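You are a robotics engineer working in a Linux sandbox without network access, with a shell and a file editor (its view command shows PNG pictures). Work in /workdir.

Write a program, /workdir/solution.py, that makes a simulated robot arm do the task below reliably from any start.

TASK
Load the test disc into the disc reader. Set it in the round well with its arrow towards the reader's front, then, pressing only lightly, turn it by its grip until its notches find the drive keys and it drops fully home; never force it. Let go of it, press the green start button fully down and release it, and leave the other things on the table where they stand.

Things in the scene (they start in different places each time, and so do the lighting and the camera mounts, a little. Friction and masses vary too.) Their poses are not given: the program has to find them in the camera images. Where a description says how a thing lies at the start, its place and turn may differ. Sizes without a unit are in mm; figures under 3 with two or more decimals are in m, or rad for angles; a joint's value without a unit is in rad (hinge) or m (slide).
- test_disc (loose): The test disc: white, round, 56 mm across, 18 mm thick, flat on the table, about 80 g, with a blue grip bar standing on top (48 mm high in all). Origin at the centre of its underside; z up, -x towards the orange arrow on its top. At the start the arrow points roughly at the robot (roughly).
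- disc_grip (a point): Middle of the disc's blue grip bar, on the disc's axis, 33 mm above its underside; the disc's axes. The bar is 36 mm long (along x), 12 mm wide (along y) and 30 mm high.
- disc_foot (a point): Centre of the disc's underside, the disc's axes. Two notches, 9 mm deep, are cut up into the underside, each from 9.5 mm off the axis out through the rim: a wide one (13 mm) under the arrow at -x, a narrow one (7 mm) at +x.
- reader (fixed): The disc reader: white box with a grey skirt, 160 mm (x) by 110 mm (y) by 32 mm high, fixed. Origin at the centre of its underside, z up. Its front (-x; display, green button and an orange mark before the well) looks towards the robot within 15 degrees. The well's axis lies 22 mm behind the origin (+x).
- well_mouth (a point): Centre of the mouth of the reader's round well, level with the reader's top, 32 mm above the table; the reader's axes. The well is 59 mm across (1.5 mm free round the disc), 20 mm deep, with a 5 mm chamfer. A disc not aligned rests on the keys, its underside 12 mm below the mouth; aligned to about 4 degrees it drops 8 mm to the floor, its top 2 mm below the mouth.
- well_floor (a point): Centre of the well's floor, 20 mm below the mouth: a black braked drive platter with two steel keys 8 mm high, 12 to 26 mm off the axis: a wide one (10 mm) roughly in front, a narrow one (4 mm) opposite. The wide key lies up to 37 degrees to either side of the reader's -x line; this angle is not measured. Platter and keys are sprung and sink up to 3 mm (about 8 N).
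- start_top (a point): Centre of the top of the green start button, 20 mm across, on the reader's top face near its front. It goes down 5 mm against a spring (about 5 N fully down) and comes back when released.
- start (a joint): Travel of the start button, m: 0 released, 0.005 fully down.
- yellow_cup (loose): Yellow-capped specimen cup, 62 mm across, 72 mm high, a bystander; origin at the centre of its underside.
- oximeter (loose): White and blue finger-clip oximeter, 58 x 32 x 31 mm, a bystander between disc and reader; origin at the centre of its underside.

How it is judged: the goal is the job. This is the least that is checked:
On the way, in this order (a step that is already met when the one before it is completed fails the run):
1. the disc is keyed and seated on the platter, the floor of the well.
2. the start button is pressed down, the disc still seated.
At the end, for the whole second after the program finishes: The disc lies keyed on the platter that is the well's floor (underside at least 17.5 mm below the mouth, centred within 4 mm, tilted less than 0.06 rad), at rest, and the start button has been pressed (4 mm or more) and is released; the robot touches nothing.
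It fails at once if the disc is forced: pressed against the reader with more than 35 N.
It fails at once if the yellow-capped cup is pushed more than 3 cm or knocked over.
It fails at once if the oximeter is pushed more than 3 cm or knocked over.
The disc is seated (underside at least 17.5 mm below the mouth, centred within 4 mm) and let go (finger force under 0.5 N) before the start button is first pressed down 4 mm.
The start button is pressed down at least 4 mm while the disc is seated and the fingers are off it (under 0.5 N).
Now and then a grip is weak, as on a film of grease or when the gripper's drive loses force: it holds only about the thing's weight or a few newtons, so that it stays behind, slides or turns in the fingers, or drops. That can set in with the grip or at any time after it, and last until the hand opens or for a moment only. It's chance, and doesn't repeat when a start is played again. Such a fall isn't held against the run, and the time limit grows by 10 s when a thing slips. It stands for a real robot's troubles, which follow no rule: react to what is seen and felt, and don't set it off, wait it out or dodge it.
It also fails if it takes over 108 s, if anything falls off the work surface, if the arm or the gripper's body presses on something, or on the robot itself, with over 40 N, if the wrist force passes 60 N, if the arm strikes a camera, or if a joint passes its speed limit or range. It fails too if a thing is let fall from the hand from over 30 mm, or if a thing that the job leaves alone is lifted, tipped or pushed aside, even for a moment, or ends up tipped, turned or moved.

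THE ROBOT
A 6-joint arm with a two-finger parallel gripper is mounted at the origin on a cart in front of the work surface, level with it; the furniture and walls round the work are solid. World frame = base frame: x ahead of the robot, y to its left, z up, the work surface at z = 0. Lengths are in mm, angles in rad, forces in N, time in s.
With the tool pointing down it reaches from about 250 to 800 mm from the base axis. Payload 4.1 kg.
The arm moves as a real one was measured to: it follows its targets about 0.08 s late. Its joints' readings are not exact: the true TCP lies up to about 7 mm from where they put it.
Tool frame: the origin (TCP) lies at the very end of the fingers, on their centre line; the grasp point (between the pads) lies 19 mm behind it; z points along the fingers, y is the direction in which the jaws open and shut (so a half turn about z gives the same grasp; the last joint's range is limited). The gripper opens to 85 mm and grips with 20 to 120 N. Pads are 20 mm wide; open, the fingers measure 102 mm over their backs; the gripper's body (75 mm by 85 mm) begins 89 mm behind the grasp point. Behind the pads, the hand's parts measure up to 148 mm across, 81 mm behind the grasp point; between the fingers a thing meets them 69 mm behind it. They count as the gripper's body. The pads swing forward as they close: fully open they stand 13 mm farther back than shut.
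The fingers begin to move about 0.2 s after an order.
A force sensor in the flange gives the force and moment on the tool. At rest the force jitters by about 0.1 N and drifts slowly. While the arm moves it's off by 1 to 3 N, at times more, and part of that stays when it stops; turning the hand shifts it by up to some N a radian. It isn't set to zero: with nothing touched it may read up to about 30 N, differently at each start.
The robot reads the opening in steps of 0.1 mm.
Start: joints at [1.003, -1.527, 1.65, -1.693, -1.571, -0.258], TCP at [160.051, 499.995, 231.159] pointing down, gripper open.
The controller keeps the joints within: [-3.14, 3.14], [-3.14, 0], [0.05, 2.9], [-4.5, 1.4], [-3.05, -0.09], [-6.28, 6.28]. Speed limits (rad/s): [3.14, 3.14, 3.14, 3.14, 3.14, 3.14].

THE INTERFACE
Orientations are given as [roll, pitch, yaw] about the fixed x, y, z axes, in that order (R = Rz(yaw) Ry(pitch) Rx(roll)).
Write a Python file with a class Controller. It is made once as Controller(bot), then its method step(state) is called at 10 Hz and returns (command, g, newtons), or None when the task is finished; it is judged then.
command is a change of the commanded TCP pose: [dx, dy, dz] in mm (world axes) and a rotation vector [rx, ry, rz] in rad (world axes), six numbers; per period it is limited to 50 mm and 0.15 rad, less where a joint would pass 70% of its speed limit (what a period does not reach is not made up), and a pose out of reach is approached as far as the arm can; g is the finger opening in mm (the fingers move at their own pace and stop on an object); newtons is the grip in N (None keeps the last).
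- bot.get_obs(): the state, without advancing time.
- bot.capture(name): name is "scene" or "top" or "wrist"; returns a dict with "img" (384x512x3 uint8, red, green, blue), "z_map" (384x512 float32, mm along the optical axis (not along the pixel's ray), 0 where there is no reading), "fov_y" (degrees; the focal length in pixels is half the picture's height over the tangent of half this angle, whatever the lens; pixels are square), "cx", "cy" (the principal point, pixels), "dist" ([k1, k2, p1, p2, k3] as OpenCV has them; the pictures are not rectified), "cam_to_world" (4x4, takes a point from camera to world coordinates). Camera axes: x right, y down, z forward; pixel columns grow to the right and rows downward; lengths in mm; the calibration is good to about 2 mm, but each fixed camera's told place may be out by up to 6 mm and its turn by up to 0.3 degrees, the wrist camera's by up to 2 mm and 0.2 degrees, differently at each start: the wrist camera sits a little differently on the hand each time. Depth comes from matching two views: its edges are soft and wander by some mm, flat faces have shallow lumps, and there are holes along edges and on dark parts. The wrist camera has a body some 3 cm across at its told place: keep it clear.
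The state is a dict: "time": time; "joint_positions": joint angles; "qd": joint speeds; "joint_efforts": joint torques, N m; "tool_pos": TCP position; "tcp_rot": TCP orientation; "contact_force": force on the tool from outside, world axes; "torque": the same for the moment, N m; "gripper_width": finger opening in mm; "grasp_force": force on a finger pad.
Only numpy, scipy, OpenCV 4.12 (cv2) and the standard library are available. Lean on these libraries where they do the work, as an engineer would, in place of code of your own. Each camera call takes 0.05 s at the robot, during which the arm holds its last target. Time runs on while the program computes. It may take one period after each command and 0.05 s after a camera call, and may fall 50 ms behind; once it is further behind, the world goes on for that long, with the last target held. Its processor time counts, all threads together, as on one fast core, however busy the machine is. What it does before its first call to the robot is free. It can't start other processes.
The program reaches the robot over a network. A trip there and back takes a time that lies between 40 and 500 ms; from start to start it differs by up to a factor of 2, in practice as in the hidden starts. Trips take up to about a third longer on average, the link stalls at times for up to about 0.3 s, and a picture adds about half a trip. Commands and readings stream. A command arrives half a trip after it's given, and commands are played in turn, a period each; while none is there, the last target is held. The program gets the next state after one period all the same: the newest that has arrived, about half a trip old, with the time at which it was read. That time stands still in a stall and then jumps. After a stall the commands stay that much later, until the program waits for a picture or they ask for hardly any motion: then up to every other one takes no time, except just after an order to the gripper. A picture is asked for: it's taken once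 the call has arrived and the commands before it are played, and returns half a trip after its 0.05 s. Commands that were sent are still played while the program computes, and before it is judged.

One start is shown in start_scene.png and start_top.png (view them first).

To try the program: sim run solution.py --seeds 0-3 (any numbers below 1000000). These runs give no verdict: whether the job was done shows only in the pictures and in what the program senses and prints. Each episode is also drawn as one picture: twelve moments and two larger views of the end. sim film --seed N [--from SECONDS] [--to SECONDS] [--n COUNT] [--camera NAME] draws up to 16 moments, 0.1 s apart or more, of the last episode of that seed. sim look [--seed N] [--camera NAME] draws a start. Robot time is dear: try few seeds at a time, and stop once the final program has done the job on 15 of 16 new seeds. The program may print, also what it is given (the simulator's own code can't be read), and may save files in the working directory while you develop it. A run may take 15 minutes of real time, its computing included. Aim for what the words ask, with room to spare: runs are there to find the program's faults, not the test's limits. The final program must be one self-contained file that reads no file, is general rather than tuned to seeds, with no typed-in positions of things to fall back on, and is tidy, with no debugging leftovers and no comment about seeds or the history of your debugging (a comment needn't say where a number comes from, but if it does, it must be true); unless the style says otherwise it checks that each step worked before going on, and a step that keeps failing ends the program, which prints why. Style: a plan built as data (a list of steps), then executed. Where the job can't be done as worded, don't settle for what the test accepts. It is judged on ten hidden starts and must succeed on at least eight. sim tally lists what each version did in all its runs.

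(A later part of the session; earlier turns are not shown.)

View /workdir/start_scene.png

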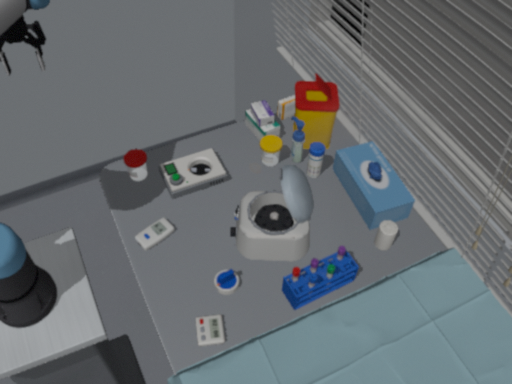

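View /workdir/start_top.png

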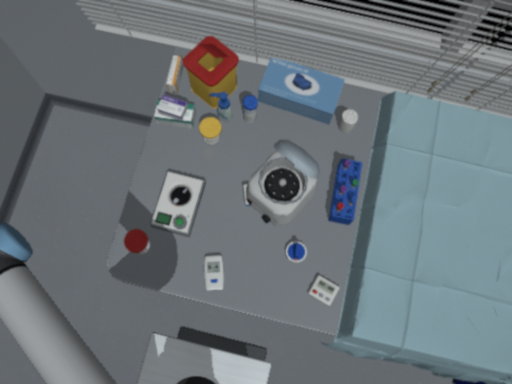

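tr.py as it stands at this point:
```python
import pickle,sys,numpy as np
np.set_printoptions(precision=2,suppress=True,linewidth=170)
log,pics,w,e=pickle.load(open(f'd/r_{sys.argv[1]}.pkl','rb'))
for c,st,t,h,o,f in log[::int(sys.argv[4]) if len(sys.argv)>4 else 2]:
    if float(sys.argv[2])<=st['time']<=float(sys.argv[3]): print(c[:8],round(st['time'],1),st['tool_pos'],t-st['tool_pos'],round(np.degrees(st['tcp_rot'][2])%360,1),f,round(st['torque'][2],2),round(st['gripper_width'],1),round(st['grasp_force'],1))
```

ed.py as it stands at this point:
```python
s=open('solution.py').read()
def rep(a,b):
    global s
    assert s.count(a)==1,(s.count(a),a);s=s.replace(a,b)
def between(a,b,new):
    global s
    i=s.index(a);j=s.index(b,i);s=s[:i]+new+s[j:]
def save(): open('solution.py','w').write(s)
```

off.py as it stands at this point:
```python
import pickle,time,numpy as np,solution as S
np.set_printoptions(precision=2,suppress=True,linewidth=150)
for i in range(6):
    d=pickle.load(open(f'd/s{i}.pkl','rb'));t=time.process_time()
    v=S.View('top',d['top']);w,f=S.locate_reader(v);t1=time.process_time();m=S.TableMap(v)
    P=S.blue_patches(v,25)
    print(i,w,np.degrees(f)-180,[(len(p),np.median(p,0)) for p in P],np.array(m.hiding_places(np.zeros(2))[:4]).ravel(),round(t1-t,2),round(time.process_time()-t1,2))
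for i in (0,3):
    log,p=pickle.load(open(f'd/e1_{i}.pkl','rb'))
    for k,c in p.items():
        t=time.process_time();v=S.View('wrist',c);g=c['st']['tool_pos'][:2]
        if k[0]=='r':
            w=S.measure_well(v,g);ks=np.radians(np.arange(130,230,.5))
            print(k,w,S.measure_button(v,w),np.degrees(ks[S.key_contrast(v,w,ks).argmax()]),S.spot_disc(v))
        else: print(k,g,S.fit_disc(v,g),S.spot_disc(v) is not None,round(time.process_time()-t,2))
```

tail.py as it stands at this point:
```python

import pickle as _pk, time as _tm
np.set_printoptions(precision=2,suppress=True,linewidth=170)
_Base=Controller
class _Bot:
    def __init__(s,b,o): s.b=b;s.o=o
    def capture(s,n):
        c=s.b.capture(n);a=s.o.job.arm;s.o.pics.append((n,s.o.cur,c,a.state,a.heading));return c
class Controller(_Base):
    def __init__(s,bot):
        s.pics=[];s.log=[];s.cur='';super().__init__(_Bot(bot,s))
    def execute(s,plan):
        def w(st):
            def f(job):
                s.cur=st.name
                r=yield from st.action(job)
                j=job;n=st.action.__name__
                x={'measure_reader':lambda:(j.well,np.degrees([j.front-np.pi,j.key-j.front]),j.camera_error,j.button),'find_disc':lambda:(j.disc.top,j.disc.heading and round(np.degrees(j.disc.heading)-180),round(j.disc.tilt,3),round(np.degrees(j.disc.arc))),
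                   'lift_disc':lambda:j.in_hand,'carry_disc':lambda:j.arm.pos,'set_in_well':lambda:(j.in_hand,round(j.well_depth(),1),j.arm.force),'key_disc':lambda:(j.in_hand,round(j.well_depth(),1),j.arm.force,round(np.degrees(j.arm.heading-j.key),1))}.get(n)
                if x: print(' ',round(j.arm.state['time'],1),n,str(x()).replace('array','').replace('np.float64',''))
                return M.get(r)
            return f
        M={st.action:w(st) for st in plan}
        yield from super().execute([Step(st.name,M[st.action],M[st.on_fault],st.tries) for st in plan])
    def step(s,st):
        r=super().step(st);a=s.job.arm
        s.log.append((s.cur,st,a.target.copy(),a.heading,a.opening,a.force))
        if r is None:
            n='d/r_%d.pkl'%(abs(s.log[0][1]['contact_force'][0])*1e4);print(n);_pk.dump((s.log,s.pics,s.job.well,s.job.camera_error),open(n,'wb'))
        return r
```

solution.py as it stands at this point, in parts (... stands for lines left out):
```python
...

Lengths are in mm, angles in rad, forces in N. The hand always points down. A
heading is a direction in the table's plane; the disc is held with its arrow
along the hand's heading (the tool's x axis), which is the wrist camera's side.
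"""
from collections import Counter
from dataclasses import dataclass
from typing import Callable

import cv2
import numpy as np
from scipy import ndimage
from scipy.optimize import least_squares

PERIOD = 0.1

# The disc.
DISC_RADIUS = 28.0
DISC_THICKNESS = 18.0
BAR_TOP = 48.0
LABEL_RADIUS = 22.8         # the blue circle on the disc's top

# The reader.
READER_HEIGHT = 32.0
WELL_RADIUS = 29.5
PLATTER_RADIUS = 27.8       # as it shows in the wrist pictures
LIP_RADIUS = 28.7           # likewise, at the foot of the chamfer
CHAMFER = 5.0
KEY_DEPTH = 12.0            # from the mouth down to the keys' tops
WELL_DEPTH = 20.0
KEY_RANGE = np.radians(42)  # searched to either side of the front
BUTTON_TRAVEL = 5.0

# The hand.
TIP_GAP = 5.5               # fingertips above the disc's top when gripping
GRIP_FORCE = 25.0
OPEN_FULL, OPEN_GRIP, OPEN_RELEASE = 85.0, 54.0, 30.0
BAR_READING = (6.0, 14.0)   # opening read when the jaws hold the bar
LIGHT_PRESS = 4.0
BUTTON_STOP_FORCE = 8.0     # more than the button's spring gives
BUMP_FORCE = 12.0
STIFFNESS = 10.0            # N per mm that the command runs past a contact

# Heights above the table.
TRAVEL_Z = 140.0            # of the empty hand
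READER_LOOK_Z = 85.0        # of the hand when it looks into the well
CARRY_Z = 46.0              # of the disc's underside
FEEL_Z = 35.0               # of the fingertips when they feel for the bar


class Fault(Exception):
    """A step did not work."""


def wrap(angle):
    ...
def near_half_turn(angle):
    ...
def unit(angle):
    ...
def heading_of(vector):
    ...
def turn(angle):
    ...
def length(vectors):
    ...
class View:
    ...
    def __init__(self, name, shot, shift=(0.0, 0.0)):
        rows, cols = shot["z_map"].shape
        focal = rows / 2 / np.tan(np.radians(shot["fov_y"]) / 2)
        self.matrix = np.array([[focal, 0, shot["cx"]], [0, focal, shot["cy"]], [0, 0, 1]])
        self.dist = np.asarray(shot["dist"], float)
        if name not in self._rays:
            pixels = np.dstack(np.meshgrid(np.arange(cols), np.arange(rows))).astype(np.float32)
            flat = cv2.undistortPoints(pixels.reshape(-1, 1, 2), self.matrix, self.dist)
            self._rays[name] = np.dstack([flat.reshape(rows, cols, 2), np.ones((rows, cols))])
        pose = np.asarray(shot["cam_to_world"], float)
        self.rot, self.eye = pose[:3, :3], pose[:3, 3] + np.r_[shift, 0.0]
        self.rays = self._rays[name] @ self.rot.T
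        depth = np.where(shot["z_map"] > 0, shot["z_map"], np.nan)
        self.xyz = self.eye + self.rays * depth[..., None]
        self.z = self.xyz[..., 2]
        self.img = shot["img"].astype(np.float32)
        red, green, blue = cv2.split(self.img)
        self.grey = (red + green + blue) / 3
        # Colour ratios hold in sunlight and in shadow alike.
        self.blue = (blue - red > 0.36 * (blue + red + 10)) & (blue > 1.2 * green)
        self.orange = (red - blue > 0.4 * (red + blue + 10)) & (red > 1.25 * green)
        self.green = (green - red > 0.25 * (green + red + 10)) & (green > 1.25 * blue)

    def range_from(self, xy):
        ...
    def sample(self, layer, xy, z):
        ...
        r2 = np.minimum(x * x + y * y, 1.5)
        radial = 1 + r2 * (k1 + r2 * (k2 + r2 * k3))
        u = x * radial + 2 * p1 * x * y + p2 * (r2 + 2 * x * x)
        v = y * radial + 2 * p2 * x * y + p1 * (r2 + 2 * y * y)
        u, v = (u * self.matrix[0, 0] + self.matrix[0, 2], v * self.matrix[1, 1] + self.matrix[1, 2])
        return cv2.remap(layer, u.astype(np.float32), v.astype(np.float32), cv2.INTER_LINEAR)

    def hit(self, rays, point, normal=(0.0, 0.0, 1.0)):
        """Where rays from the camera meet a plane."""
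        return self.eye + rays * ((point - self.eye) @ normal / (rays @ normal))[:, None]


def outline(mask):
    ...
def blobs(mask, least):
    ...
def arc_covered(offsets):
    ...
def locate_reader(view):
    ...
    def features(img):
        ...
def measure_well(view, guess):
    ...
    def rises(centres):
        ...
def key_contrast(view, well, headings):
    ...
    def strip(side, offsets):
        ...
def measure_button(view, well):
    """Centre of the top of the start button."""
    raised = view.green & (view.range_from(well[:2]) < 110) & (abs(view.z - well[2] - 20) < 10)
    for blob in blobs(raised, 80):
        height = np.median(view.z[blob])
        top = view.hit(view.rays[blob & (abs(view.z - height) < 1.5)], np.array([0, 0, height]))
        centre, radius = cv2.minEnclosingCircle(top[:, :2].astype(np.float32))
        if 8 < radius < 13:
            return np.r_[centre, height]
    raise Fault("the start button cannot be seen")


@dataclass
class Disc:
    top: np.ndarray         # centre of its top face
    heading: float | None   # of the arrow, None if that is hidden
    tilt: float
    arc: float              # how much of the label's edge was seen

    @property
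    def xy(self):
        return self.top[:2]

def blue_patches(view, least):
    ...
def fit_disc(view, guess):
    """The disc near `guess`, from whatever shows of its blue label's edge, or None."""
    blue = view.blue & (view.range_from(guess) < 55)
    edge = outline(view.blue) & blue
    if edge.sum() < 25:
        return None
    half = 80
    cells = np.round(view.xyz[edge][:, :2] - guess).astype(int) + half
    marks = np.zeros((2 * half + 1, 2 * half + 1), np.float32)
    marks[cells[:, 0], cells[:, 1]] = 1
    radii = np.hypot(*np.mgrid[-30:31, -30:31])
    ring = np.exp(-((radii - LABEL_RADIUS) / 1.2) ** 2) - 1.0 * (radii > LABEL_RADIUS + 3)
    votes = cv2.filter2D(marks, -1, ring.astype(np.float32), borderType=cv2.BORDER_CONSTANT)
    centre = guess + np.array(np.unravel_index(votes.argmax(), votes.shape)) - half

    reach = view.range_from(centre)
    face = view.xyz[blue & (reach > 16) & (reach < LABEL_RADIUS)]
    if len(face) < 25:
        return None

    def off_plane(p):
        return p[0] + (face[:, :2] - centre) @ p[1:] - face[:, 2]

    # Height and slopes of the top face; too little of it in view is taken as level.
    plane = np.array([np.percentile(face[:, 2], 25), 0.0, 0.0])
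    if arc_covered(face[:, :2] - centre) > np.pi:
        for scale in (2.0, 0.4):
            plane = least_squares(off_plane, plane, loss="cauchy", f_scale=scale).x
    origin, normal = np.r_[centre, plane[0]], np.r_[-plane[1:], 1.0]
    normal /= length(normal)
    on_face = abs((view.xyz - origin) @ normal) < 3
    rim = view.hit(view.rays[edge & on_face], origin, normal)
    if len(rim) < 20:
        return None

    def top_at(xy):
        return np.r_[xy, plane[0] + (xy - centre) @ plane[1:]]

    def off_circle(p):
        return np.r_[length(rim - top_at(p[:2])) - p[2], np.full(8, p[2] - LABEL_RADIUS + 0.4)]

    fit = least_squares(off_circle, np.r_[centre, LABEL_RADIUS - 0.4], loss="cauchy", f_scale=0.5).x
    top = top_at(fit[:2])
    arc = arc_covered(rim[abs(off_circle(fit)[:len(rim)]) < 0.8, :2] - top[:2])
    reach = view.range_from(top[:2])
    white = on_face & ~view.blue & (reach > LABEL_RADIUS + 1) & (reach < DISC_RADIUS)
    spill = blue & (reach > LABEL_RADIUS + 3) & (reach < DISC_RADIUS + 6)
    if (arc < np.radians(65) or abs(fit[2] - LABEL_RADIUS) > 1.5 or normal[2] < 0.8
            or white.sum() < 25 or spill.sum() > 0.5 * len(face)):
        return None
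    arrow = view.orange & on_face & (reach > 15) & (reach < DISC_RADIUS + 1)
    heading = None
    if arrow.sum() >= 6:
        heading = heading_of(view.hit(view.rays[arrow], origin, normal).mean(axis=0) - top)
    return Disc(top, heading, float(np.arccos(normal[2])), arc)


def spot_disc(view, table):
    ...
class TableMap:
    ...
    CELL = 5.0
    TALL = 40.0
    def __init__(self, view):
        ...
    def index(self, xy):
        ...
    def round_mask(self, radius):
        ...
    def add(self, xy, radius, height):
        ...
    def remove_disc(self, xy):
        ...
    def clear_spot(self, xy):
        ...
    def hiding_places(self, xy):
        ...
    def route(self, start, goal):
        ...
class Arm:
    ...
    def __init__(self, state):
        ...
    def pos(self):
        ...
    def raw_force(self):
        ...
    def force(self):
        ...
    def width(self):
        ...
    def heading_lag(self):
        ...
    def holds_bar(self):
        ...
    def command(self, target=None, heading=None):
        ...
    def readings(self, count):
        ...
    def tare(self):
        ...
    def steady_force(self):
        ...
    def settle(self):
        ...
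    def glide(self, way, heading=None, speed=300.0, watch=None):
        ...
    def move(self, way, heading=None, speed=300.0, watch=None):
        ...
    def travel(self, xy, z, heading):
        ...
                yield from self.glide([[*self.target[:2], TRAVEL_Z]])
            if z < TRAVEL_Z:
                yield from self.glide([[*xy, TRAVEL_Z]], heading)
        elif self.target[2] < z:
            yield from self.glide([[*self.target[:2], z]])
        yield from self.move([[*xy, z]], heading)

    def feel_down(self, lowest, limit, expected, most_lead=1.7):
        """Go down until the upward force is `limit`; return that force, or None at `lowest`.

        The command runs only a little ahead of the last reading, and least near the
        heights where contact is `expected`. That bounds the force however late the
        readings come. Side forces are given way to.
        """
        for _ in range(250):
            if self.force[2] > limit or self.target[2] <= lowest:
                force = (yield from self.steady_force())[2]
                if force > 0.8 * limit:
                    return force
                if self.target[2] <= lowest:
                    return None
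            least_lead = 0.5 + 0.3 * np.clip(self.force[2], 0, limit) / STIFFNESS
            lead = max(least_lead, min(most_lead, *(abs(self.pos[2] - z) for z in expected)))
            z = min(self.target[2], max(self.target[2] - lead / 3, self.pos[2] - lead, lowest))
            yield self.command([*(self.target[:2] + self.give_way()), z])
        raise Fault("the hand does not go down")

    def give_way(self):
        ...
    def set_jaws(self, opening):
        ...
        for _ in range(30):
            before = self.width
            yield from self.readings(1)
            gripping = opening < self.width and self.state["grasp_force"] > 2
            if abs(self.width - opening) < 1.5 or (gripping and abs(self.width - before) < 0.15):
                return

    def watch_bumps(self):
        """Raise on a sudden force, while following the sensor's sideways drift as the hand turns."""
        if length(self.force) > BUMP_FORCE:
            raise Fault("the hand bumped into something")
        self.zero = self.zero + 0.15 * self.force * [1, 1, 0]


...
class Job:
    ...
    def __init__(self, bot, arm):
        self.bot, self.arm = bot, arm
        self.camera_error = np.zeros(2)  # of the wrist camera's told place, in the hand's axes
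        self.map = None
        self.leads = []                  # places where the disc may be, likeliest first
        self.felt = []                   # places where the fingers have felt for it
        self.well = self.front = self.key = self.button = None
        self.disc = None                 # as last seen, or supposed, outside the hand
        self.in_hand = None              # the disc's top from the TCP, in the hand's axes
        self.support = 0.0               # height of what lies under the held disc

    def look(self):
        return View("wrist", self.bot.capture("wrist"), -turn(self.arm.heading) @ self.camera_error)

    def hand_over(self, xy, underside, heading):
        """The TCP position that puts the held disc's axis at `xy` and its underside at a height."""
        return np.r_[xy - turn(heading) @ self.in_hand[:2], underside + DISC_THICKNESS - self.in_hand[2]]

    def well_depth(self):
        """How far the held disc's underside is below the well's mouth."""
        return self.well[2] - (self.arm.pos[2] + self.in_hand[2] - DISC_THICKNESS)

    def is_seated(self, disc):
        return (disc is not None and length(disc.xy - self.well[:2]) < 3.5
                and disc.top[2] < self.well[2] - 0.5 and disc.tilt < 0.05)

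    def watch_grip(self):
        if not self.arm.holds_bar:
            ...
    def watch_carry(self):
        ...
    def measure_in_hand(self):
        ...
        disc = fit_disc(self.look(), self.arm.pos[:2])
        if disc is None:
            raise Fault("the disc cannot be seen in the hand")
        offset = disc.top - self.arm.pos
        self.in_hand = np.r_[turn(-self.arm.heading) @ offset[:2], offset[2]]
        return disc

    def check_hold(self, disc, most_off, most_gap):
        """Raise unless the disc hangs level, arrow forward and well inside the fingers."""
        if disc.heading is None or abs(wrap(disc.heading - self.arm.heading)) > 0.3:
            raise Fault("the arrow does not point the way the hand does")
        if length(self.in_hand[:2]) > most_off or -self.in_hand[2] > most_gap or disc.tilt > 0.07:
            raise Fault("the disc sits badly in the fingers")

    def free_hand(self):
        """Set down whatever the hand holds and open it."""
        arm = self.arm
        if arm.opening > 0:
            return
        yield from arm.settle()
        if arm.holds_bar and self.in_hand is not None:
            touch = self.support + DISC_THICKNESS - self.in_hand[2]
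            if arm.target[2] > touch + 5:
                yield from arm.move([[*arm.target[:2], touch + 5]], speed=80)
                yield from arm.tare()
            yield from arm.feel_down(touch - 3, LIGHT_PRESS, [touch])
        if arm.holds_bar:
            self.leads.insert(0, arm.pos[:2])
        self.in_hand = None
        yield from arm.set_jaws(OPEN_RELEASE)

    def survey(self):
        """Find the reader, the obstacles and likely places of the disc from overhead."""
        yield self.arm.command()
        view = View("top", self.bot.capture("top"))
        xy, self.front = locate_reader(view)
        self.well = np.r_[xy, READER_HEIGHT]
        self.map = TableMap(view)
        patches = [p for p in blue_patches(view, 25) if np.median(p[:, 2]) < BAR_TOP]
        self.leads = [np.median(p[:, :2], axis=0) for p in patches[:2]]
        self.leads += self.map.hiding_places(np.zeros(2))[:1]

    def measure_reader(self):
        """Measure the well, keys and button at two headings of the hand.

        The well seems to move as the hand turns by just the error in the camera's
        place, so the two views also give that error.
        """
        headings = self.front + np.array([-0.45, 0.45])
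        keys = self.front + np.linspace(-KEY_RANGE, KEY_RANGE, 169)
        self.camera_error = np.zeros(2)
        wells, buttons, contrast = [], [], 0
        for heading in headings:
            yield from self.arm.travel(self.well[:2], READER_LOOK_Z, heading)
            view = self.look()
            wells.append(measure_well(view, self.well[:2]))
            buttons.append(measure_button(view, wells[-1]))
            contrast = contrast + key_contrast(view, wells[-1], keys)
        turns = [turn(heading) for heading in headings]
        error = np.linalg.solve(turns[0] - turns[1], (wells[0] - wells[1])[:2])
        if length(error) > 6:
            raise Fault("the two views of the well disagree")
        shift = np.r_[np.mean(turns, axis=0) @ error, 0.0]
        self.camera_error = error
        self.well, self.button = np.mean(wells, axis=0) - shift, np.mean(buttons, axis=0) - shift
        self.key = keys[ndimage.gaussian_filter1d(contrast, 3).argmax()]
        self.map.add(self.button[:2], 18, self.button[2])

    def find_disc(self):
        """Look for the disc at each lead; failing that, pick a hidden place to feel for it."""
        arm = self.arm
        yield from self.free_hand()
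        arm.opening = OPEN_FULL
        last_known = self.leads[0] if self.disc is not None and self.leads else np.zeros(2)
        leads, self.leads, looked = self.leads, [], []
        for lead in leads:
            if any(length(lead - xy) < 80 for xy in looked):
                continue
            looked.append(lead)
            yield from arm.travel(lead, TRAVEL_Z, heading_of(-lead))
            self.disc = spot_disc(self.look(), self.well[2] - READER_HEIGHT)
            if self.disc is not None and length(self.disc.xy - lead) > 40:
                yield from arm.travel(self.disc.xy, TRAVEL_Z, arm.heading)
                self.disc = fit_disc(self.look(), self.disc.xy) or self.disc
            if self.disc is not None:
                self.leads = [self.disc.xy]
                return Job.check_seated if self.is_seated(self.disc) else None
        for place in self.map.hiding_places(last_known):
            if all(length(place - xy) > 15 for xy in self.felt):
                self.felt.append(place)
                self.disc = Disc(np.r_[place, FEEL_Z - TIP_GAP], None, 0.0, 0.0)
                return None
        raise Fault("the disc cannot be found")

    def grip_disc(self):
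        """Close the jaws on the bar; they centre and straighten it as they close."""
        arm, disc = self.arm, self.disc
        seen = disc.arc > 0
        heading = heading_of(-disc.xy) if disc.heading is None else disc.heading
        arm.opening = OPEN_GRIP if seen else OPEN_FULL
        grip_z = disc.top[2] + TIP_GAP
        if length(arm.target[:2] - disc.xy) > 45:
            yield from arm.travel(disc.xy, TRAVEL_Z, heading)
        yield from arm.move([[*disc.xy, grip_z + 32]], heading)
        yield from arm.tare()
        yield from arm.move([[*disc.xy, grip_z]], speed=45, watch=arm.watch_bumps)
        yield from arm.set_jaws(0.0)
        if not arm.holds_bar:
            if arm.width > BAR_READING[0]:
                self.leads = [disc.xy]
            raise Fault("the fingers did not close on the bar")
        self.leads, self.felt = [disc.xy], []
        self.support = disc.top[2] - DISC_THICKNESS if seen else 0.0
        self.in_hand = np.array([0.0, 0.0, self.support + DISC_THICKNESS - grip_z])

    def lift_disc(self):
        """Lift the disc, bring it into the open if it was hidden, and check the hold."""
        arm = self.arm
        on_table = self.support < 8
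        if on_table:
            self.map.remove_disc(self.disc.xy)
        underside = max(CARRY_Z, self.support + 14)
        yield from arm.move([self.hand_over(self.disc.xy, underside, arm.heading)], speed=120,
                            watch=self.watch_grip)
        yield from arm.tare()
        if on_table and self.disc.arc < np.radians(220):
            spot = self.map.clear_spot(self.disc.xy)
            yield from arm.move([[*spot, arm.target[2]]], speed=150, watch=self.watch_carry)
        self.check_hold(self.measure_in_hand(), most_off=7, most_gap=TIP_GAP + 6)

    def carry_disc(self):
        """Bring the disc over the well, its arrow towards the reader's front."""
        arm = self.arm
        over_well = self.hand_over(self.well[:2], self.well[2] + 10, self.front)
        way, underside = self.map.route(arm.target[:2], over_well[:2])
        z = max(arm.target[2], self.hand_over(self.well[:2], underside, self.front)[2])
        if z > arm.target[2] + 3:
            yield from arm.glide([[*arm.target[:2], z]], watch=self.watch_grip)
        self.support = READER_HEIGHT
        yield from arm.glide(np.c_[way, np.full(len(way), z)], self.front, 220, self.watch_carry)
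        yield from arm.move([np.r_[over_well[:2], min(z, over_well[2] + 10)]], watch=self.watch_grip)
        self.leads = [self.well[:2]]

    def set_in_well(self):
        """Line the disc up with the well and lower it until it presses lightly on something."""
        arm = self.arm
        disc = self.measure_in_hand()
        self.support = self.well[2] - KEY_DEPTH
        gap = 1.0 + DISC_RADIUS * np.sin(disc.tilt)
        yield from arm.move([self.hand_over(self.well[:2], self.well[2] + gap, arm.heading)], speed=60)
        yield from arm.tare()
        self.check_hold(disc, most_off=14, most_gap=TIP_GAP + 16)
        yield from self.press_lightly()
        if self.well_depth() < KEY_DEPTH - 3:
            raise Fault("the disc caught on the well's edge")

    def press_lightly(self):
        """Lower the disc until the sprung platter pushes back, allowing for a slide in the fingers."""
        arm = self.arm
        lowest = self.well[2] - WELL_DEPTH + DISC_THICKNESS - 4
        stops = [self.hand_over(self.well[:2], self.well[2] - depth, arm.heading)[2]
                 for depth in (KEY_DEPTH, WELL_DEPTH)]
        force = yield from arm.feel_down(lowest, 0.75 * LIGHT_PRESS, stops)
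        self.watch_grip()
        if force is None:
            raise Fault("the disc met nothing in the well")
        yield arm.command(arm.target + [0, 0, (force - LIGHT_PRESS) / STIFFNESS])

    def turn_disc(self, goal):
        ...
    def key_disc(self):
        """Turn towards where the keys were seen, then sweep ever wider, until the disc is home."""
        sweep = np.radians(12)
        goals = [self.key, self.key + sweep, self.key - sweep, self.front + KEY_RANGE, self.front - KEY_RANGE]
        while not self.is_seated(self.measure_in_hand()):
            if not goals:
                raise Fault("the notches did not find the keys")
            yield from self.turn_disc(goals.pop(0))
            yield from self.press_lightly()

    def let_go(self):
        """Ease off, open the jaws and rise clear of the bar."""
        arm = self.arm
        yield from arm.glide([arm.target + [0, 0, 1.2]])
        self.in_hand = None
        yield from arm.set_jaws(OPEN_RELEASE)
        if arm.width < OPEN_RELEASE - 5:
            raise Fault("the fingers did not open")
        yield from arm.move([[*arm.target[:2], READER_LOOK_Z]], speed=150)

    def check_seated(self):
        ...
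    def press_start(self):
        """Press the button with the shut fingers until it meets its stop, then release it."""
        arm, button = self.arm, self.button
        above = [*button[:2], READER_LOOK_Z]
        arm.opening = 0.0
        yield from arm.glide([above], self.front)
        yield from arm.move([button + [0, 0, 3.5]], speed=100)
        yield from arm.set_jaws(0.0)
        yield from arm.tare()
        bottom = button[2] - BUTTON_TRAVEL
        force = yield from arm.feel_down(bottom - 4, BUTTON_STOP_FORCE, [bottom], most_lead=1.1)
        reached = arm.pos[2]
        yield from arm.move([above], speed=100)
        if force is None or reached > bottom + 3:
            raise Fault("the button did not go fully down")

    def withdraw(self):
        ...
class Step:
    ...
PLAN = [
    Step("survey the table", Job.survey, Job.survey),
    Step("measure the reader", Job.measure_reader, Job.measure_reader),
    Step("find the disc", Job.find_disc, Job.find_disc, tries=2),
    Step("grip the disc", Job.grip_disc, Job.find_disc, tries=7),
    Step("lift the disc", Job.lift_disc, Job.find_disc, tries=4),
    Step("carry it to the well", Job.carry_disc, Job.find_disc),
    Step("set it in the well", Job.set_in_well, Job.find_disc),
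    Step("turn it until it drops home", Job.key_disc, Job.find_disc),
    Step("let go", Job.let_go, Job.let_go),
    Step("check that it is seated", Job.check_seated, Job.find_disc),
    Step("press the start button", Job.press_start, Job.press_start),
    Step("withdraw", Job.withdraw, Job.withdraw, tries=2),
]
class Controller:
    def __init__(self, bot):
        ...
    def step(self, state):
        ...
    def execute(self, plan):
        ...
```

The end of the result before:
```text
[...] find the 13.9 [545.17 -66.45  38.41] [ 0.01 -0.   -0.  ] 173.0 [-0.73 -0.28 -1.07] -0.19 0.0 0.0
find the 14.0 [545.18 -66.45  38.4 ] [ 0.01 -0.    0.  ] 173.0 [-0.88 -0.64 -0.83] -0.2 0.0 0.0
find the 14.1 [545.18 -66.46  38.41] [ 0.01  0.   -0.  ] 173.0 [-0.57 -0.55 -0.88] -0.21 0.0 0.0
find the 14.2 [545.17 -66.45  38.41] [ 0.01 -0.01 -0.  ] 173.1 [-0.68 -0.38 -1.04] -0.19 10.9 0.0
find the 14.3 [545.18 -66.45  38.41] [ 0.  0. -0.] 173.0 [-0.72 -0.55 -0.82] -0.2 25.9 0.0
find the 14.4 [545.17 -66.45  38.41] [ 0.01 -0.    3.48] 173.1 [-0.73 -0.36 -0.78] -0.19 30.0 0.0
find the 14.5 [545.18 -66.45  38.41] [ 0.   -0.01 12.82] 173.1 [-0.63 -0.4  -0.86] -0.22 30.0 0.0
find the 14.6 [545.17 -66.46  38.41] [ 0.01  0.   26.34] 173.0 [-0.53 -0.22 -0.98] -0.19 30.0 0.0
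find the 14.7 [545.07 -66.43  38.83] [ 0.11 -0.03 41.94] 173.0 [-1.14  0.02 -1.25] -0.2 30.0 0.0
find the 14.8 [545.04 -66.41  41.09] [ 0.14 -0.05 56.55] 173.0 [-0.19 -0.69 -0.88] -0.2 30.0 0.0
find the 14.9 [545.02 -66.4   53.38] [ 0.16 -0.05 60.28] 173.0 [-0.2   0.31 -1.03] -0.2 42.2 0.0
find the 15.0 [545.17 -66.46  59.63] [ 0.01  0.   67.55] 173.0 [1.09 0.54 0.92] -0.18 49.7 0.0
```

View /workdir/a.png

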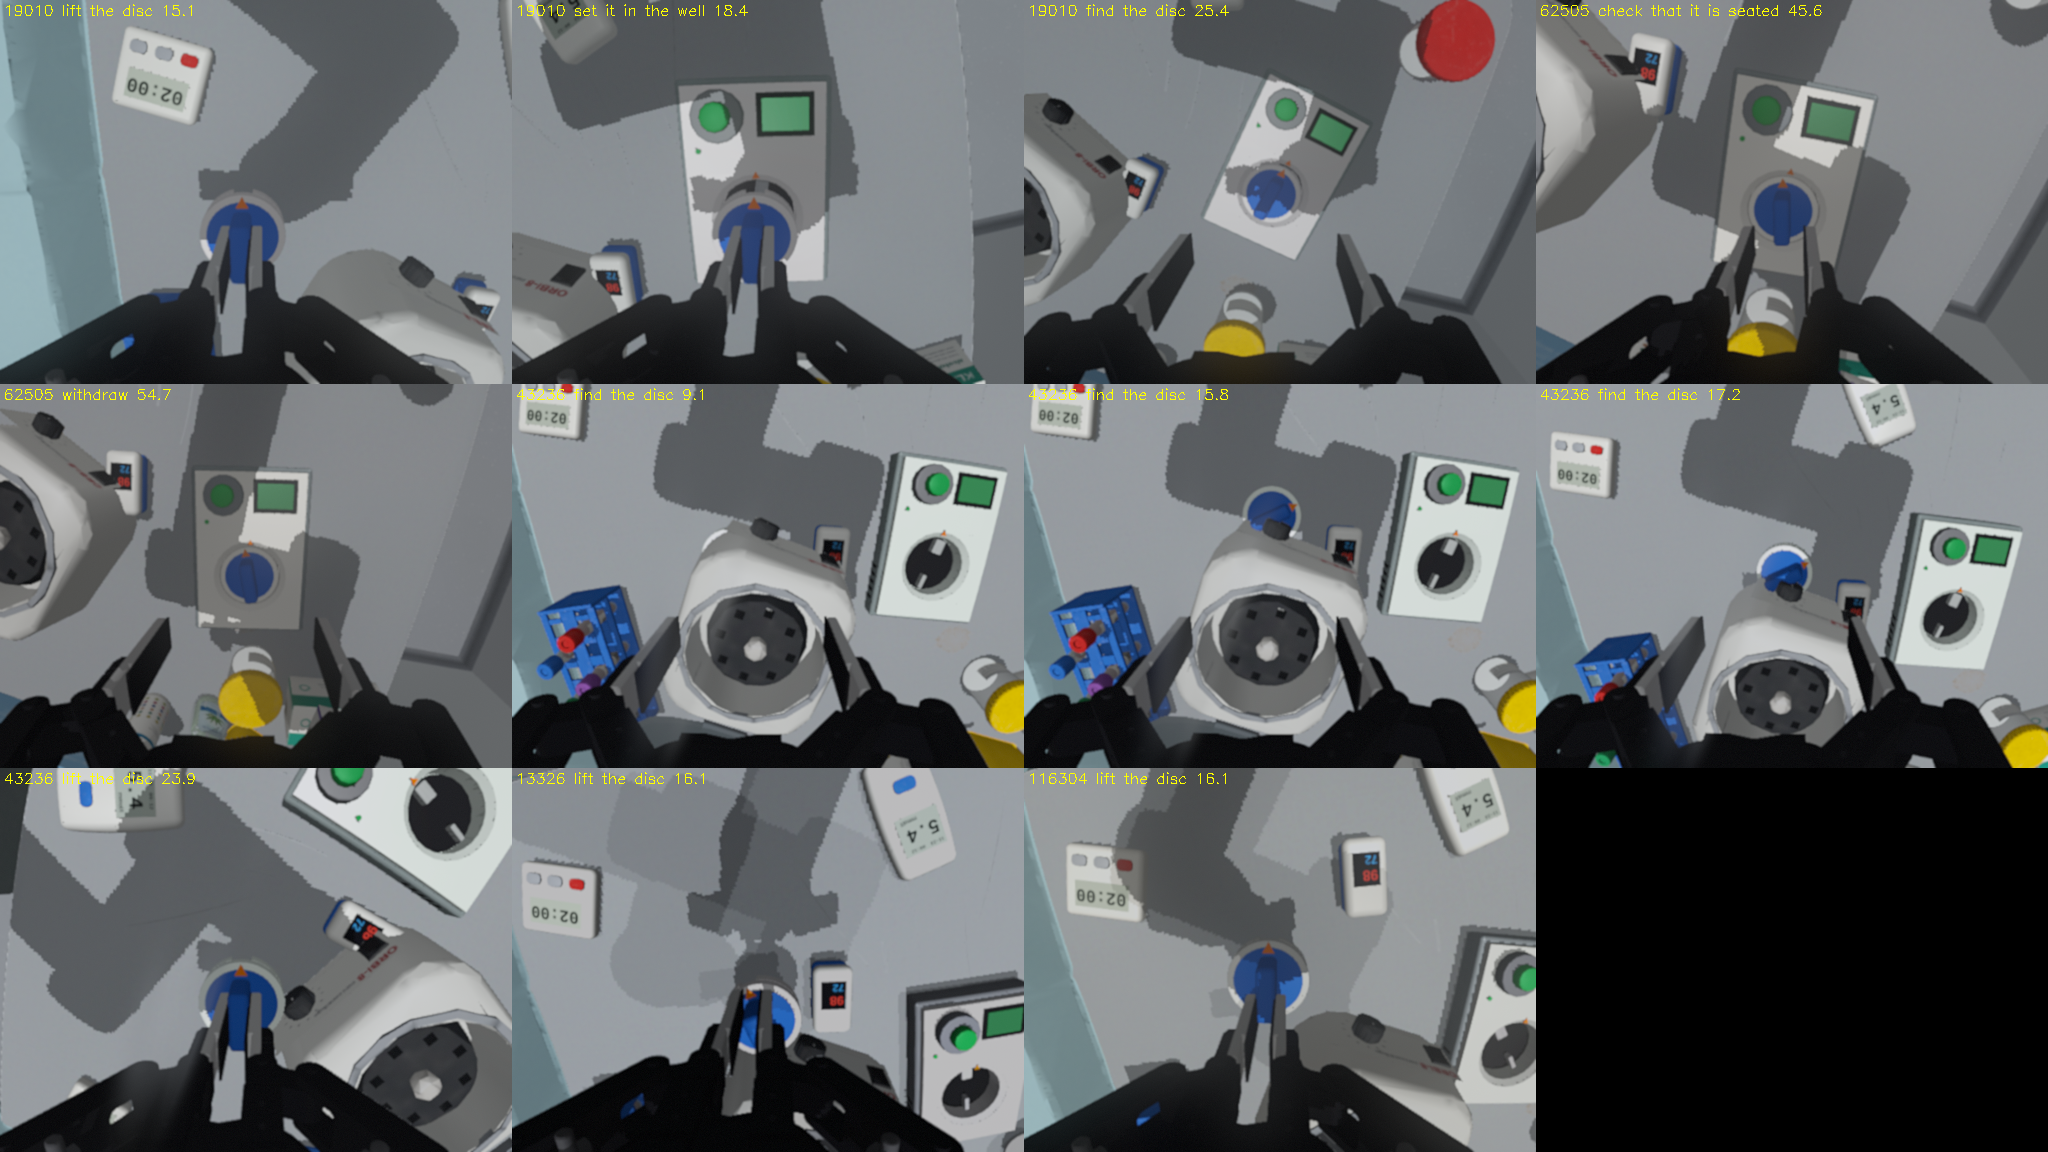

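```bash
cd /workdir; python tr.py 13326 12.5 17.5 2|cut -c1-130; python - <<'E'
import pickle,glob,numpy as np,solution as S
np.set_printoptions(precision=2,suppress=True,linewidth=200)
for f in sorted(glob.glob('d/r_*.pkl')):
    log,pics,w,e=pickle.load(open(f,'rb'))
    for name,cur,c,st,h in pics[1:]:
        if cur[:4] in('set ','with'):
            v=S.View('wrist',c);r=v.range_from(w[:2]);z0=w[2]-2 if cur[0]=='w' else st['tool_pos'][2]-5
            on=abs(v.z-z0)<4;R,G,B=v.img.transpose(2,0,1);q=(B-R)/(B+R+10);o=(R-B)/(R+B+10)
            t=abs(v.z)<8
            print(f,cur[:4],'label',np.percentile(q[on&(r<20)],[10,50,90]),np.percentile((B/G)[on&(r<20)],10).round(2),'rim',np.percentile(q[on&(r>25)&(r<28)],[50,90]),'table',np.percentile(q[t],[50,90]),'orange',np.sort(o[on&(r<28)])[-8].round(2))
E
```

```text
grip the 12.6 [530.48 -70.47  35.  ] [-0.  0. -0.] 172.4 [-0.28 -0.25  0.08] -0.12 85.0 0.0
grip the 12.8 [530.48 -70.47  35.  ] [-0.   -0.01 -0.  ] 172.4 [-0.31 -0.22 -0.17] -0.14 85.0 0.0
grip the 13.0 [530.48 -70.47  35.  ] [-0.  0. -0.] 172.4 [-0.15 -0.17 -0.15] -0.16 75.3 0.0
grip the 13.2 [530.47 -70.47  35.01] [-0.   -0.01 -0.01] 172.4 [-0.2  -0.21 -0.04] -0.15 39.1 0.0
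grip the 13.4 [530.53 -70.47  35.07] [-0.06 -0.   -0.07] 172.4 [-0.65  0.17  2.47] -0.12 10.3 24.8
lift the 13.6 [530.56 -70.47  35.13] [-0.09  0.   11.8 ] 172.4 [-0.66  0.27  1.93] -0.12 10.3 23.9
lift the 13.8 [530.35 -70.41  35.77] [ 0.12 -0.06 33.31] 172.4 [-0.65 -0.12 -0.47] -0.13 10.3 23.7
lift the 14.0 [530.34 -70.43  51.18] [ 0.13 -0.05 29.82] 172.4 [-2.12 -0.69 -1.28] -0.14 10.3 23.7
lift the 14.2 [530.53 -70.49  71.52] [-0.06  0.02  9.48] 172.4 [ 0.13  0.31 -1.5 ] -0.15 10.3 23.7
lift the 14.4 [530.58 -70.5   80.8 ] [-0.11  0.03  0.2 ] 172.4 [-0.13  0.92 -0.31] -0.1 10.3 23.7
lift the 14.6 [530.42 -70.45  80.94] [ 0.06 -0.03  0.06] 172.4 [-0.21  0.49 -1.34] -0.12 10.3 23.7
lift the 14.8 [530.42 -70.46  80.94] [-9.35 -2.05  0.06] 172.4 [ 0.04 -0.02 -0.05] -0.1 10.3 23.7
lift the 15.0 [529.3  -70.69  80.92] [-30.67  -6.65   0.08] 172.4 [-0.18  0.75 -0.02] -0.11 10.3 23.7
lift the 15.2 [521.39 -72.41  80.91] [-49.55 -10.71   0.09] 172.4 [ 0.7  -0.54  1.  ] -0.13 10.3 23.7
lift the 15.4 [495.46 -78.06  80.97] [-46.05  -9.91   0.03] 172.4 [ 0.49 -0.93 -0.12] -0.13 10.3 23.7
lift the 15.6 [467.02 -84.2   81.01] [-27.02  -5.8   -0.01] 172.4 [ 0.11  0.08 -0.53] -0.13 10.3 23.6
lift the 15.8 [450.37 -87.75  80.99] [-10.37  -2.25   0.01] 172.4 [-0.56 -0.55  1.7 ] -0.16 10.3 23.7
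lift the 16.0 [440.19 -89.95  81.  ] [-0.19 -0.05 -0.  ] 172.4 [-0.27 -0.57  0.44] -0.15 10.3 23.7
find the 16.6 [439.94 -89.97  80.94] [ 0.06 -0.03 -7.27] 172.4 [-0.28 -0.41  0.42] -0.15 10.3 23.7
find the 16.8 [440.   -90.    79.93] [ -0.    -0.   -21.36] 172.4 [-0.93 -0.51  0.88] -0.15 10.3 23.7
find the 16.9 [440.04 -90.02  70.16] [ -0.04   0.02 -24.09] 172.4 [-0.5  -0.75  0.82] -0.11 10.3 23.7
find the 17.1 [439.96 -89.98  55.72] [  0.04  -0.02 -11.7 ] 172.4 [-0.95 -0.25  0.65] -0.13 10.3 23.7
find the 17.4 [439.87 -89.94  45.09] [ 0.13 -0.06 -1.07] 172.4 [-1.17 -0.63 -0.13] -0.15 10.3 23.7
d/r_105555.pkl set  label [0.55 0.65 0.68] 1.84 rim [0.02 0.02] table [0.03 0.04] orange 0.95
d/r_105555.pkl with label [0.61 0.63 0.65] 1.91 rim [0.02 0.02] table [0.04 0.04] orange 0.56
d/r_116304.pkl set  label [0.38 0.43 0.52] 1.65 rim [-0.  0.] table [0.02 0.02] orange 0.51
d/r_116304.pkl with label [0.46 0.48 0.49] 1.66 rim [-0.  0.] table [0.02 0.02] orange 0.37
d/r_12277.pkl set  label [0.45 0.52 0.57] 1.78 rim [-0.02 -0.02] table [0.01 0.01] orange 0.58
d/r_12277.pkl with label [0.36 0.5  0.53] 1.61 rim [-0.02 -0.  ] table [0.01 0.01] orange 0.4
d/r_13326.pkl set  label [0.61 0.65 0.75] 1.85 rim [0.01 0.11] table [0.03 0.04] orange 0.94
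d/r_13326.pkl with label [0.59 0.6  0.63] 1.82 rim [0.01 0.12] table [0.04 0.04] orange 0.68
d/r_19010.pkl set  label [0.35 0.39 0.43] 1.62 rim [0.01 0.01] table [0.03 0.04] orange 0.45
d/r_24200.pkl set  label [0.33 0.41 0.46] 1.58 rim [0.01 0.02] table [0.04 0.05] orange 0.44
d/r_24200.pkl with label [0.28 0.33 0.45] 1.49 rim [0.01 0.05] table [0.04 0.05] orange 0.34
d/r_40615.pkl set  label [0.54 0.65 0.68] 1.86 rim [0.   0.11] table [0.04 0.04] orange 0.81
d/r_40615.pkl with label [0.57 0.63 0.66] 1.77 rim [0.   0.06] table [0.04 0.04] orange 0.62
d/r_43236.pkl set  label [0.32 0.68 0.71] 1.52 rim [0.01 0.02] table [0.03 0.03] orange 0.82
d/r_43236.pkl with label [0.45 0.66 0.72] 1.69 rim [0.01 0.02] table [0.03 0.04] orange 0.58
d/r_45721.pkl set  label [0.6  0.63 0.65] 1.89 rim [0.02 0.02] table [0.04 0.05] orange 0.85
d/r_45721.pkl with label [0.6  0.61 0.63] 1.89 rim [0.01 0.03] table [0.04 0.05] orange 0.61
d/r_52481.pkl set  label [0.57 0.71 0.74] 1.98 rim [0.01 0.02] table [0.04 0.05] orange 0.95
d/r_52481.pkl with label [0.67 0.7  0.73] 1.98 rim [0.01 0.02] table [0.04 0.05] orange 0.58
d/r_53361.pkl set  label [0.49 0.66 0.68] 1.91 rim [0.01 0.01] table [0.04 0.04] orange 0.91
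d/r_53361.pkl with label [0.62 0.64 0.66] 1.98 rim [0.01 0.01] table [0.04 0.05] orange 0.59
d/r_62505.pkl set  label [0.39 0.45 0.48] 1.7 rim [-0.01 -0.01] table [0.02 0.03] orange 0.49
d/r_62505.pkl with label [0.34 0.38 0.41] 1.61 rim [-0.01 -0.  ] table [0.02 0.03] orange 0.35
d/r_62505.pkl with label [0.33 0.38 0.41] 1.59 rim [-0.01 -0.  ] table [0.02 0.03] orange 0.36
d/r_66396.pkl set  label [0.62 0.66 0.69] 1.89 rim [0.01 0.02] table [0.03 0.04] orange 0.93
d/r_66396.pkl with label [0.61 0.63 0.66] 1.78 rim [0.01 0.05] table [0.03 0.04] orange 0.59
d/r_98423.pkl set  label [0.59 0.65 0.69] 1.78 rim [-0.01 -0.01] table [0.03 0.03] orange 0.9
<stdin>:10: RuntimeWarning: divide by zero encountered in divide
<stdin>:10: RuntimeWarning: invalid value encountered in divide
```

```bash
cd /workdir; python - <<'E'
from ed import *
rep('''        # Colour ratios hold in sunlight and in shadow alike.
        self.blue = (blue - red > 0.36 * (blue + red + 10)) & (blue > 1.2 * green)
        self.orange = (red - blue > 0.4 * (red + blue + 10)) & (red > 1.25 * green)
        self.green = (green - red > 0.25 * (green + red + 10)) & (green > 1.25 * blue)
''','''        # Colour ratios hold in light and shadow alike; the bounds leave room for glare.
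        self.blue = (blue - red > 0.2 * (blue + red + 10)) & (blue > 1.2 * green)
        self.orange = (red - blue > 0.16 * (red + blue + 10)) & (red > 1.15 * green)
        self.green = (green - red > 0.13 * (green + red + 10)) & (green > 1.15 * blue)
''')
rep('TIP_GAP = 5.5 ','TIP_GAP = 8.0 ')
rep('OPEN_FULL, OPEN_GRIP, OPEN_RELEASE = 85.0, 54.0, 30.0','''OPEN_FULL = 85.0
OPEN_WIDE = 54.0            # clears the bar when its heading is only roughly known
OPEN_NARROW = 32.0          # keeps the fingers within the disc's outline''')
rep('FEEL_Z = 35.0               # of the fingertips when they feel for the bar','FEEL_Z = 37.0               # of fingertips that feel for the bar: above the oximeter')
rep('''    tilt: float
    arc: float              # how much of the label's edge was seen

    @property
    def xy(self):
        return self.top[:2]
''','''    normal: np.ndarray
    arc: float              # how much of the label's edge was seen

    @property
    def xy(self):
        return self.top[:2]

    @property
    def tilt(self):
        return np.arccos(self.normal[2])

    @property
    def droop(self):
        """How much lower its tilt brings the rim."""
        return DISC_RADIUS * length(self.normal[:2])
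''')
rep('Disc(top, heading, float(np.arccos(normal[2])), arc)','Disc(top, heading, normal, arc)')
rep('PERIOD = 0.1\n','PERIOD = 0.1\nUP = np.array([0.0, 0.0, 1.0])\n')
rep('normal=(0.0, 0.0, 1.0)','normal=UP')
rep('''            least_lead = 0.5 + 0.3 * np.clip(self.force[2], 0, limit) / STIFFNESS
            lead = max(least_lead, min(most_lead, *(abs(self.pos[2] - z) for z in expected)))
''','''            lead = 0.5 + 0.3 * np.clip(self.force[2], 0, limit) / STIFFNESS
            if self.force[2] < 2.2:
                lead = max(lead, min(1.7, *(abs(self.pos[2] - z) for z in expected)))
''')
rep(', expected, most_lead=1.7):',', expected):')
rep('''        The command runs only a little ahead of the last reading, and least near the
        heights where contact is `expected`. That bounds the force however late the
        readings come. Side forces are given way to.
''','''        The command runs only a little ahead of the last reading, and least under load
        or near the heights where contact is `expected`. That bounds the force however
        late the readings come. Side forces are given way to.
''')
rep('range(250)','range(300)')
rep('''    def watch_bumps''','''    def shut_slowly(self):
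        """Close at a pace that slides a loose thing into the middle without flicking it away."""
        for self.opening in np.arange(self.opening, 0, -3.5):
            yield self.command()
        yield from self.set_jaws(0.0)

    def watch_bumps''')
rep('''        for self.opening in np.arange(self.opening, 0, -3.5):
''','''        while self.opening > 4:
            self.opening -= 3.5
''')
rep('''    def hand_over(self''','''    @property
    def table(self):
        """The height at which the wrist camera sees the table."""
        return self.well[2] - READER_HEIGHT

    def hand_over(self''')
rep('spot_disc(self.look(), self.well[2] - READER_HEIGHT)','spot_disc(self.look(), self.table)')
rep('''    def check_hold(self, disc, most_off, most_gap):
        """Raise unless the disc hangs level, arrow forward and well inside the fingers."""
        if disc.heading is None or abs(wrap(disc.heading - self.arm.heading)) > 0.3:''','''    def check_hold(self, disc, most_off, most_slide):
        """Raise unless the disc hangs level, arrow forward and well inside the fingers."""
        if disc.heading is None or abs(wrap(disc.heading - self.arm.heading)) > 0.15:''')
rep('-self.in_hand[2] > most_gap or disc.tilt > 0.07:','abs(self.in_hand[2] + TIP_GAP) > most_slide or disc.tilt > 0.08:')
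between('    def free_hand','    def survey','''    def free_hand(self):
        """Set down whatever the hand holds and open it."""
        arm = self.arm
        if arm.opening > 0:
            return
        yield from arm.settle()
        if arm.holds_bar:
            self.leads.insert(0, arm.pos[:2])
            disc = fit_disc(self.look(), arm.pos[:2])
            fall = disc.top[2] - DISC_THICKNESS - disc.droop - self.support if disc else 0.0
            touch = arm.pos[2] - fall
            if fall > 5:
                yield from arm.move([[*arm.target[:2], touch + 4]], speed=80)
                yield from arm.tare()
            yield from arm.feel_down(self.table + DISC_THICKNESS - 5, LIGHT_PRESS, [touch])
        yield from arm.set_jaws(OPEN_NARROW)

''')
rep('''        headings = self.front + np.array([-0.45, 0.45])
''','''        headings = self.front + next(self.look_spreads) * np.array([-1, 1])
''')
rep('''        self.map = None
''','''        self.look_spreads = cycle([0.45, 0.7, 0.3])  # a retry looks with the shadows elsewhere
        self.map = None
''')
rep('from typing','from itertools import cycle\nfrom typing')
rep('''        self.camera_error = error
        self.well, self.button''','''        self.camera_error = error
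        rough = self.well[:2]
        self.well, self.button''')
rep('''        self.map.add(self.button''','''        self.map.xy += self.well[:2] - rough  # takes out the overhead camera's error
        self.map.add(self.button''')
rep('''        yield from self.free_hand()
        arm.opening = OPEN_FULL
''','''        yield from self.free_hand()
        yield from arm.glide([[*arm.target[:2], TRAVEL_Z]])
        arm.opening = OPEN_FULL
''')
rep('Disc(np.r_[place, FEEL_Z - TIP_GAP], None, 0.0, 0.0)','Disc(np.r_[place, self.table + DISC_THICKNESS], None, UP, 0.0)')
between('    def grip_disc','    def carry_disc','''    def grip_disc(self):
        """Close the jaws on the bar; they centre and straighten it as they close."""
        arm, disc = self.arm, self.disc
        xy = disc.xy + 0.5 * (BAR_TOP - DISC_THICKNESS) * disc.normal[:2]
        z = disc.top[2] + TIP_GAP + 0.7 * disc.droop
        heading, arm.opening = disc.heading, OPEN_NARROW
        if heading is None:
            heading, arm.opening = heading_of(-xy), OPEN_WIDE
        if disc.arc == 0:
            z, arm.opening = self.table + FEEL_Z, OPEN_FULL
        if length(arm.target[:2] - xy) > 45:
            yield from arm.travel(xy, TRAVEL_Z, heading)
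        yield from arm.move([[*xy, disc.top[2] + 42]], heading)
        yield from arm.set_jaws(arm.opening)
        yield from arm.tare()
        yield from arm.move([[*xy, z]], speed=45, watch=arm.watch_bumps)
        yield from (arm.shut_slowly() if disc.heading is None else arm.set_jaws(0.0))
        self.support = disc.top[2] - DISC_THICKNESS
        self.in_hand = np.array([0.0, 0.0, disc.top[2] - z])
        self.leads = [xy]
        if not arm.holds_bar:
            raise Fault("the fingers did not close on the bar")
        self.felt = []

    def lift_disc(self):
        """Lift the disc, bring it into the open if it lay hidden or askew, and check the hold."""
        arm, disc = self.arm, self.disc
        if self.support < self.table + 8:
            self.map.remove_disc(disc.xy)
        underside = max(CARRY_Z, self.support + 14) + disc.droop
        yield from arm.move([self.hand_over(arm.target[:2], underside, arm.heading)], speed=120,
                            watch=self.watch_grip)
        yield from arm.tare()
        in_well = length(disc.xy - self.well[:2]) < 10
        if not in_well and (disc.arc < np.radians(220) or disc.tilt > 0.08):
            spot = self.map.clear_spot(disc.xy)
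            yield from arm.move([[*spot, arm.target[2]]], speed=150, watch=self.watch_carry)
            self.support = self.table
        self.check_hold(self.measure_in_hand(), most_off=7, most_slide=5)

''')
rep('''        gap = 1.0 + DISC_RADIUS * np.sin(disc.tilt)
        yield from arm.move([self.hand_over(self.well[:2], self.well[2] + gap, arm.heading)], speed=60)
        yield from arm.tare()
        self.check_hold(disc, most_off=14, most_gap=TIP_GAP + 16)
        yield from self.press_lightly()
        if self.well_depth() < KEY_DEPTH - 3:''','''        above = self.hand_over(self.well[:2], self.well[2] + 1 + disc.droop, arm.heading)
        yield from arm.move([np.r_[above[:2], max(above[2], arm.target[2] - 3)], above], speed=60)
        yield from arm.tare()
        self.check_hold(disc, most_off=14, most_slide=15)
        yield from self.press_lightly()
        if self.well[2] - self.measure_in_hand().top[2] + DISC_THICKNESS < KEY_DEPTH - 2:''')
between('    def well_depth','    def is_seated','')
rep('''        disc = self.measure_in_hand()
        self.support = self.well[2] - KEY_DEPTH
''','''        disc = self.measure_in_hand()
''')
rep('self.support = READER_HEIGHT','self.support = self.well[2]')
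rep('self.support = 0.0               # height of what lies under the held disc','self.support = 0.0               # the held disc can be lowered freely to this height')
rep('DISC_THICKNESS - 4\n','DISC_THICKNESS - 5\n')
between('        while not self.is_seated(self.measure_in_hand())','    def let_go','''        for goal in goals:
            if self.well[2] - self.arm.pos[2] - self.in_hand[2] < 0:
                yield from self.turn_disc(goal)
                yield from self.press_lightly()
            disc = self.measure_in_hand()
            if self.is_seated(disc):
                return
            self.check_hold(disc, most_off=14, most_slide=5)
        raise Fault("the notches did not find the keys")

''')
rep('if self.well[2] - self.arm.pos[2] - self.in_hand[2] < 0:','if self.arm.pos[2] + self.in_hand[2] > self.well[2]:  # its top still stands proud')
rep('''        self.in_hand = None
        yield from arm.set_jaws(OPEN_RELEASE)
        if arm.width < OPEN_RELEASE - 5:''','''        yield from arm.set_jaws(OPEN_NARROW)
        if arm.width < OPEN_NARROW - 5:''')
rep('button + [0, 0, 3.5]','button + [0, 0, 6]')
rep('''        force = yield from arm.feel_down(bottom - 4, BUTTON_STOP_FORCE, [bottom], most_lead=1.1)''','''        force = yield from arm.feel_down(bottom - 5, BUTTON_STOP_FORCE, [bottom])''')
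rep('reached > bottom + 3:','reached > button[2]:')
save()
E
sed -i 's/round(j.well_depth(),1)/round(j.well[2]-j.arm.pos[2]-j.in_hand[2]+18,1)/g' tail.py
cat > off.py <<'E'
import pickle,glob,numpy as np,solution as S
np.set_printoptions(precision=1,suppress=True,linewidth=200)
for f in sorted(glob.glob('d/r_*.pkl')):
    log,pics,w,e=pickle.load(open(f,'rb'));out=[]
    v=S.View('top',pics[0][2]);print(f,[(len(p),np.median(p,0).round()) for p in S.blue_patches(v,25) if np.median(p[:,2])<48])
    for name,cur,c,st,h in pics[1:]:
        v=S.View('wrist',c,-S.turn(h)@e)
        if cur[:4]=='meas': out.append('B%.1f'%S.measure_button(v,w)[2]);continue
        d=S.spot_disc(v,w[2]-32) if cur[:4]=='find' else S.fit_disc(v,st['tool_pos'][:2])
        out.append(cur[:2]+(':NONE' if d is None else ':%d/%.2f/%s'%(np.degrees(d.arc),d.tilt,d.heading and round(np.degrees(S.wrap(d.heading-h))))))
        if cur[:4]=='with': out.append('B%.1f %s'%(S.measure_button(v,w)[2],d.top-w))
    print('   ',*out)
E
python off.py | sed 's/array//g'
```

```text
d/r_105555.pkl [(130, ([ 578., -167.,   27.]))]
    B50.5 B50.6 fi:155/0.06/-4 li:239/0.01/0 se:235/0.01/0 tu:235/0.01/0 tu:244/0.01/0 ch:285/0.01/1 wi:300/0.01/7 B50.5 [-0.4  0.3 -1.6]
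d/r_116304.pkl []
    B48.5 B48.6 fi:NONE li:265/0.01/-1 fi:300/0.01/5 li:235/0.01/0 se:230/0.01/0 tu:235/0.01/0 tu:230/0.01/0 ch:280/0.00/0 wi:300/0.02/34 B48.0 [-0.9  0.1 -2.1]
d/r_12277.pkl [(117, ([490., -88.,  24.]))]
    B49.1 B49.2 fi:175/0.01/12 li:230/0.00/0 se:239/0.01/0 tu:239/0.00/0 tu:239/0.00/0 ch:290/0.01/0 wi:294/0.02/-15 B48.8 [-0.4 -0.3 -1.9]
d/r_13326.pkl []
    B48.4 B48.5 fi:NONE li:NONE fi:294/0.02/26 li:230/0.01/0 se:230/0.01/0 tu:225/0.01/0 ch:290/0.01/0 wi:300/0.01/-1 B48.1 [-0.4 -0.4 -1.8]
d/r_19010.pkl [(214, ([ 458., -187.,   17.]))]
    B50.8 B51.0 fi:294/0.02/22 li:239/0.00/0 se:239/0.00/0 fi:305/0.10/-28
d/r_24200.pkl [(206, ([ 464., -221.,   27.]))]
    B49.2 B49.5 fi:305/0.01/26 li:235/0.01/0 se:235/0.01/0 tu:235/0.01/0 tu:230/0.01/0 ch:280/0.01/0 wi:300/0.01/24 B49.2 [-0.8  0.  -1.6]
d/r_40615.pkl [(210, ([485., -59.,  27.]))]
    B49.2 B49.2 fi:260/0.01/19 li:235/0.00/0 se:239/0.01/0 tu:235/0.00/0 tu:230/0.00/0 ch:280/0.01/0 wi:300/0.01/-7 B48.6 [-0.5 -0.2 -2. ]
d/r_43236.pkl []
    B49.6 B49.9 fi:NONE fi:200/0.00/-65 fi:210/0.01/-66 li:235/0.00/0 se:220/0.01/1 tu:205/0.01/1 tu:239/0.01/1 ch:294/0.01/0 wi:300/0.01/-14 B49.3 [-0.6 -0.2 -1.8]
d/r_45721.pkl []
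    B50.3 B50.6 fi:NONE li:210/0.01/1 fi:300/0.01/5 li:239/0.01/0 se:235/0.01/0 tu:235/0.01/0 tu:239/0.01/0 ch:290/0.02/0 wi:310/0.02/-8 B49.7 [-0.4 -0.1 -1.8]
d/r_52481.pkl [(206, ([444., -12.,  31.]))]
    B50.3 B50.3 fi:294/0.01/27 li:239/0.01/0 se:239/0.01/0 tu:244/0.01/0 tu:239/0.01/0 ch:290/0.01/0 wi:300/0.01/25 B50.3 [-0.3 -0.5 -1.6]
d/r_53361.pkl [(199, ([ 475., -182.,   21.]))]
    B49.0 B49.0 fi:305/0.01/18 li:239/0.01/0 se:239/0.01/0 tu:239/0.01/0 tu:235/0.00/0 ch:294/0.01/0 wi:300/0.01/22 B48.5 [-0.3 -0.4 -2.2]
d/r_62505.pkl []
    B50.0 B50.0 fi:NONE li:249/0.01/0 fi:310/0.02/6 li:239/0.01/0 se:235/0.01/0 tu:235/0.01/0 tu:239/0.01/0 ch:285/0.01/0 wi:300/0.00/9 B49.8 [-0.5 -0.4 -1.8] wi:300/0.02/9 B49.6 [-0.5 -0.4 -1.8]
d/r_66396.pkl [(39, ([ 557., -144.,   33.]))]
    B49.9 B50.3 fi:90/0.00/None fi:NONE li:235/0.01/0 se:239/0.00/0 tu:239/0.01/0 tu:239/0.01/0 ch:285/0.01/0 wi:300/0.01/7 B50.2 [-0.5  0.1 -1.6]
d/r_98423.pkl [(206, ([ 422., -109.,   32.]))]
    B46.3 B46.8 fi:300/0.02/48 li:230/0.01/0 se:230/0.01/0 tu:230/0.01/0 tu:235/0.01/0 ch:280/0.01/0
```

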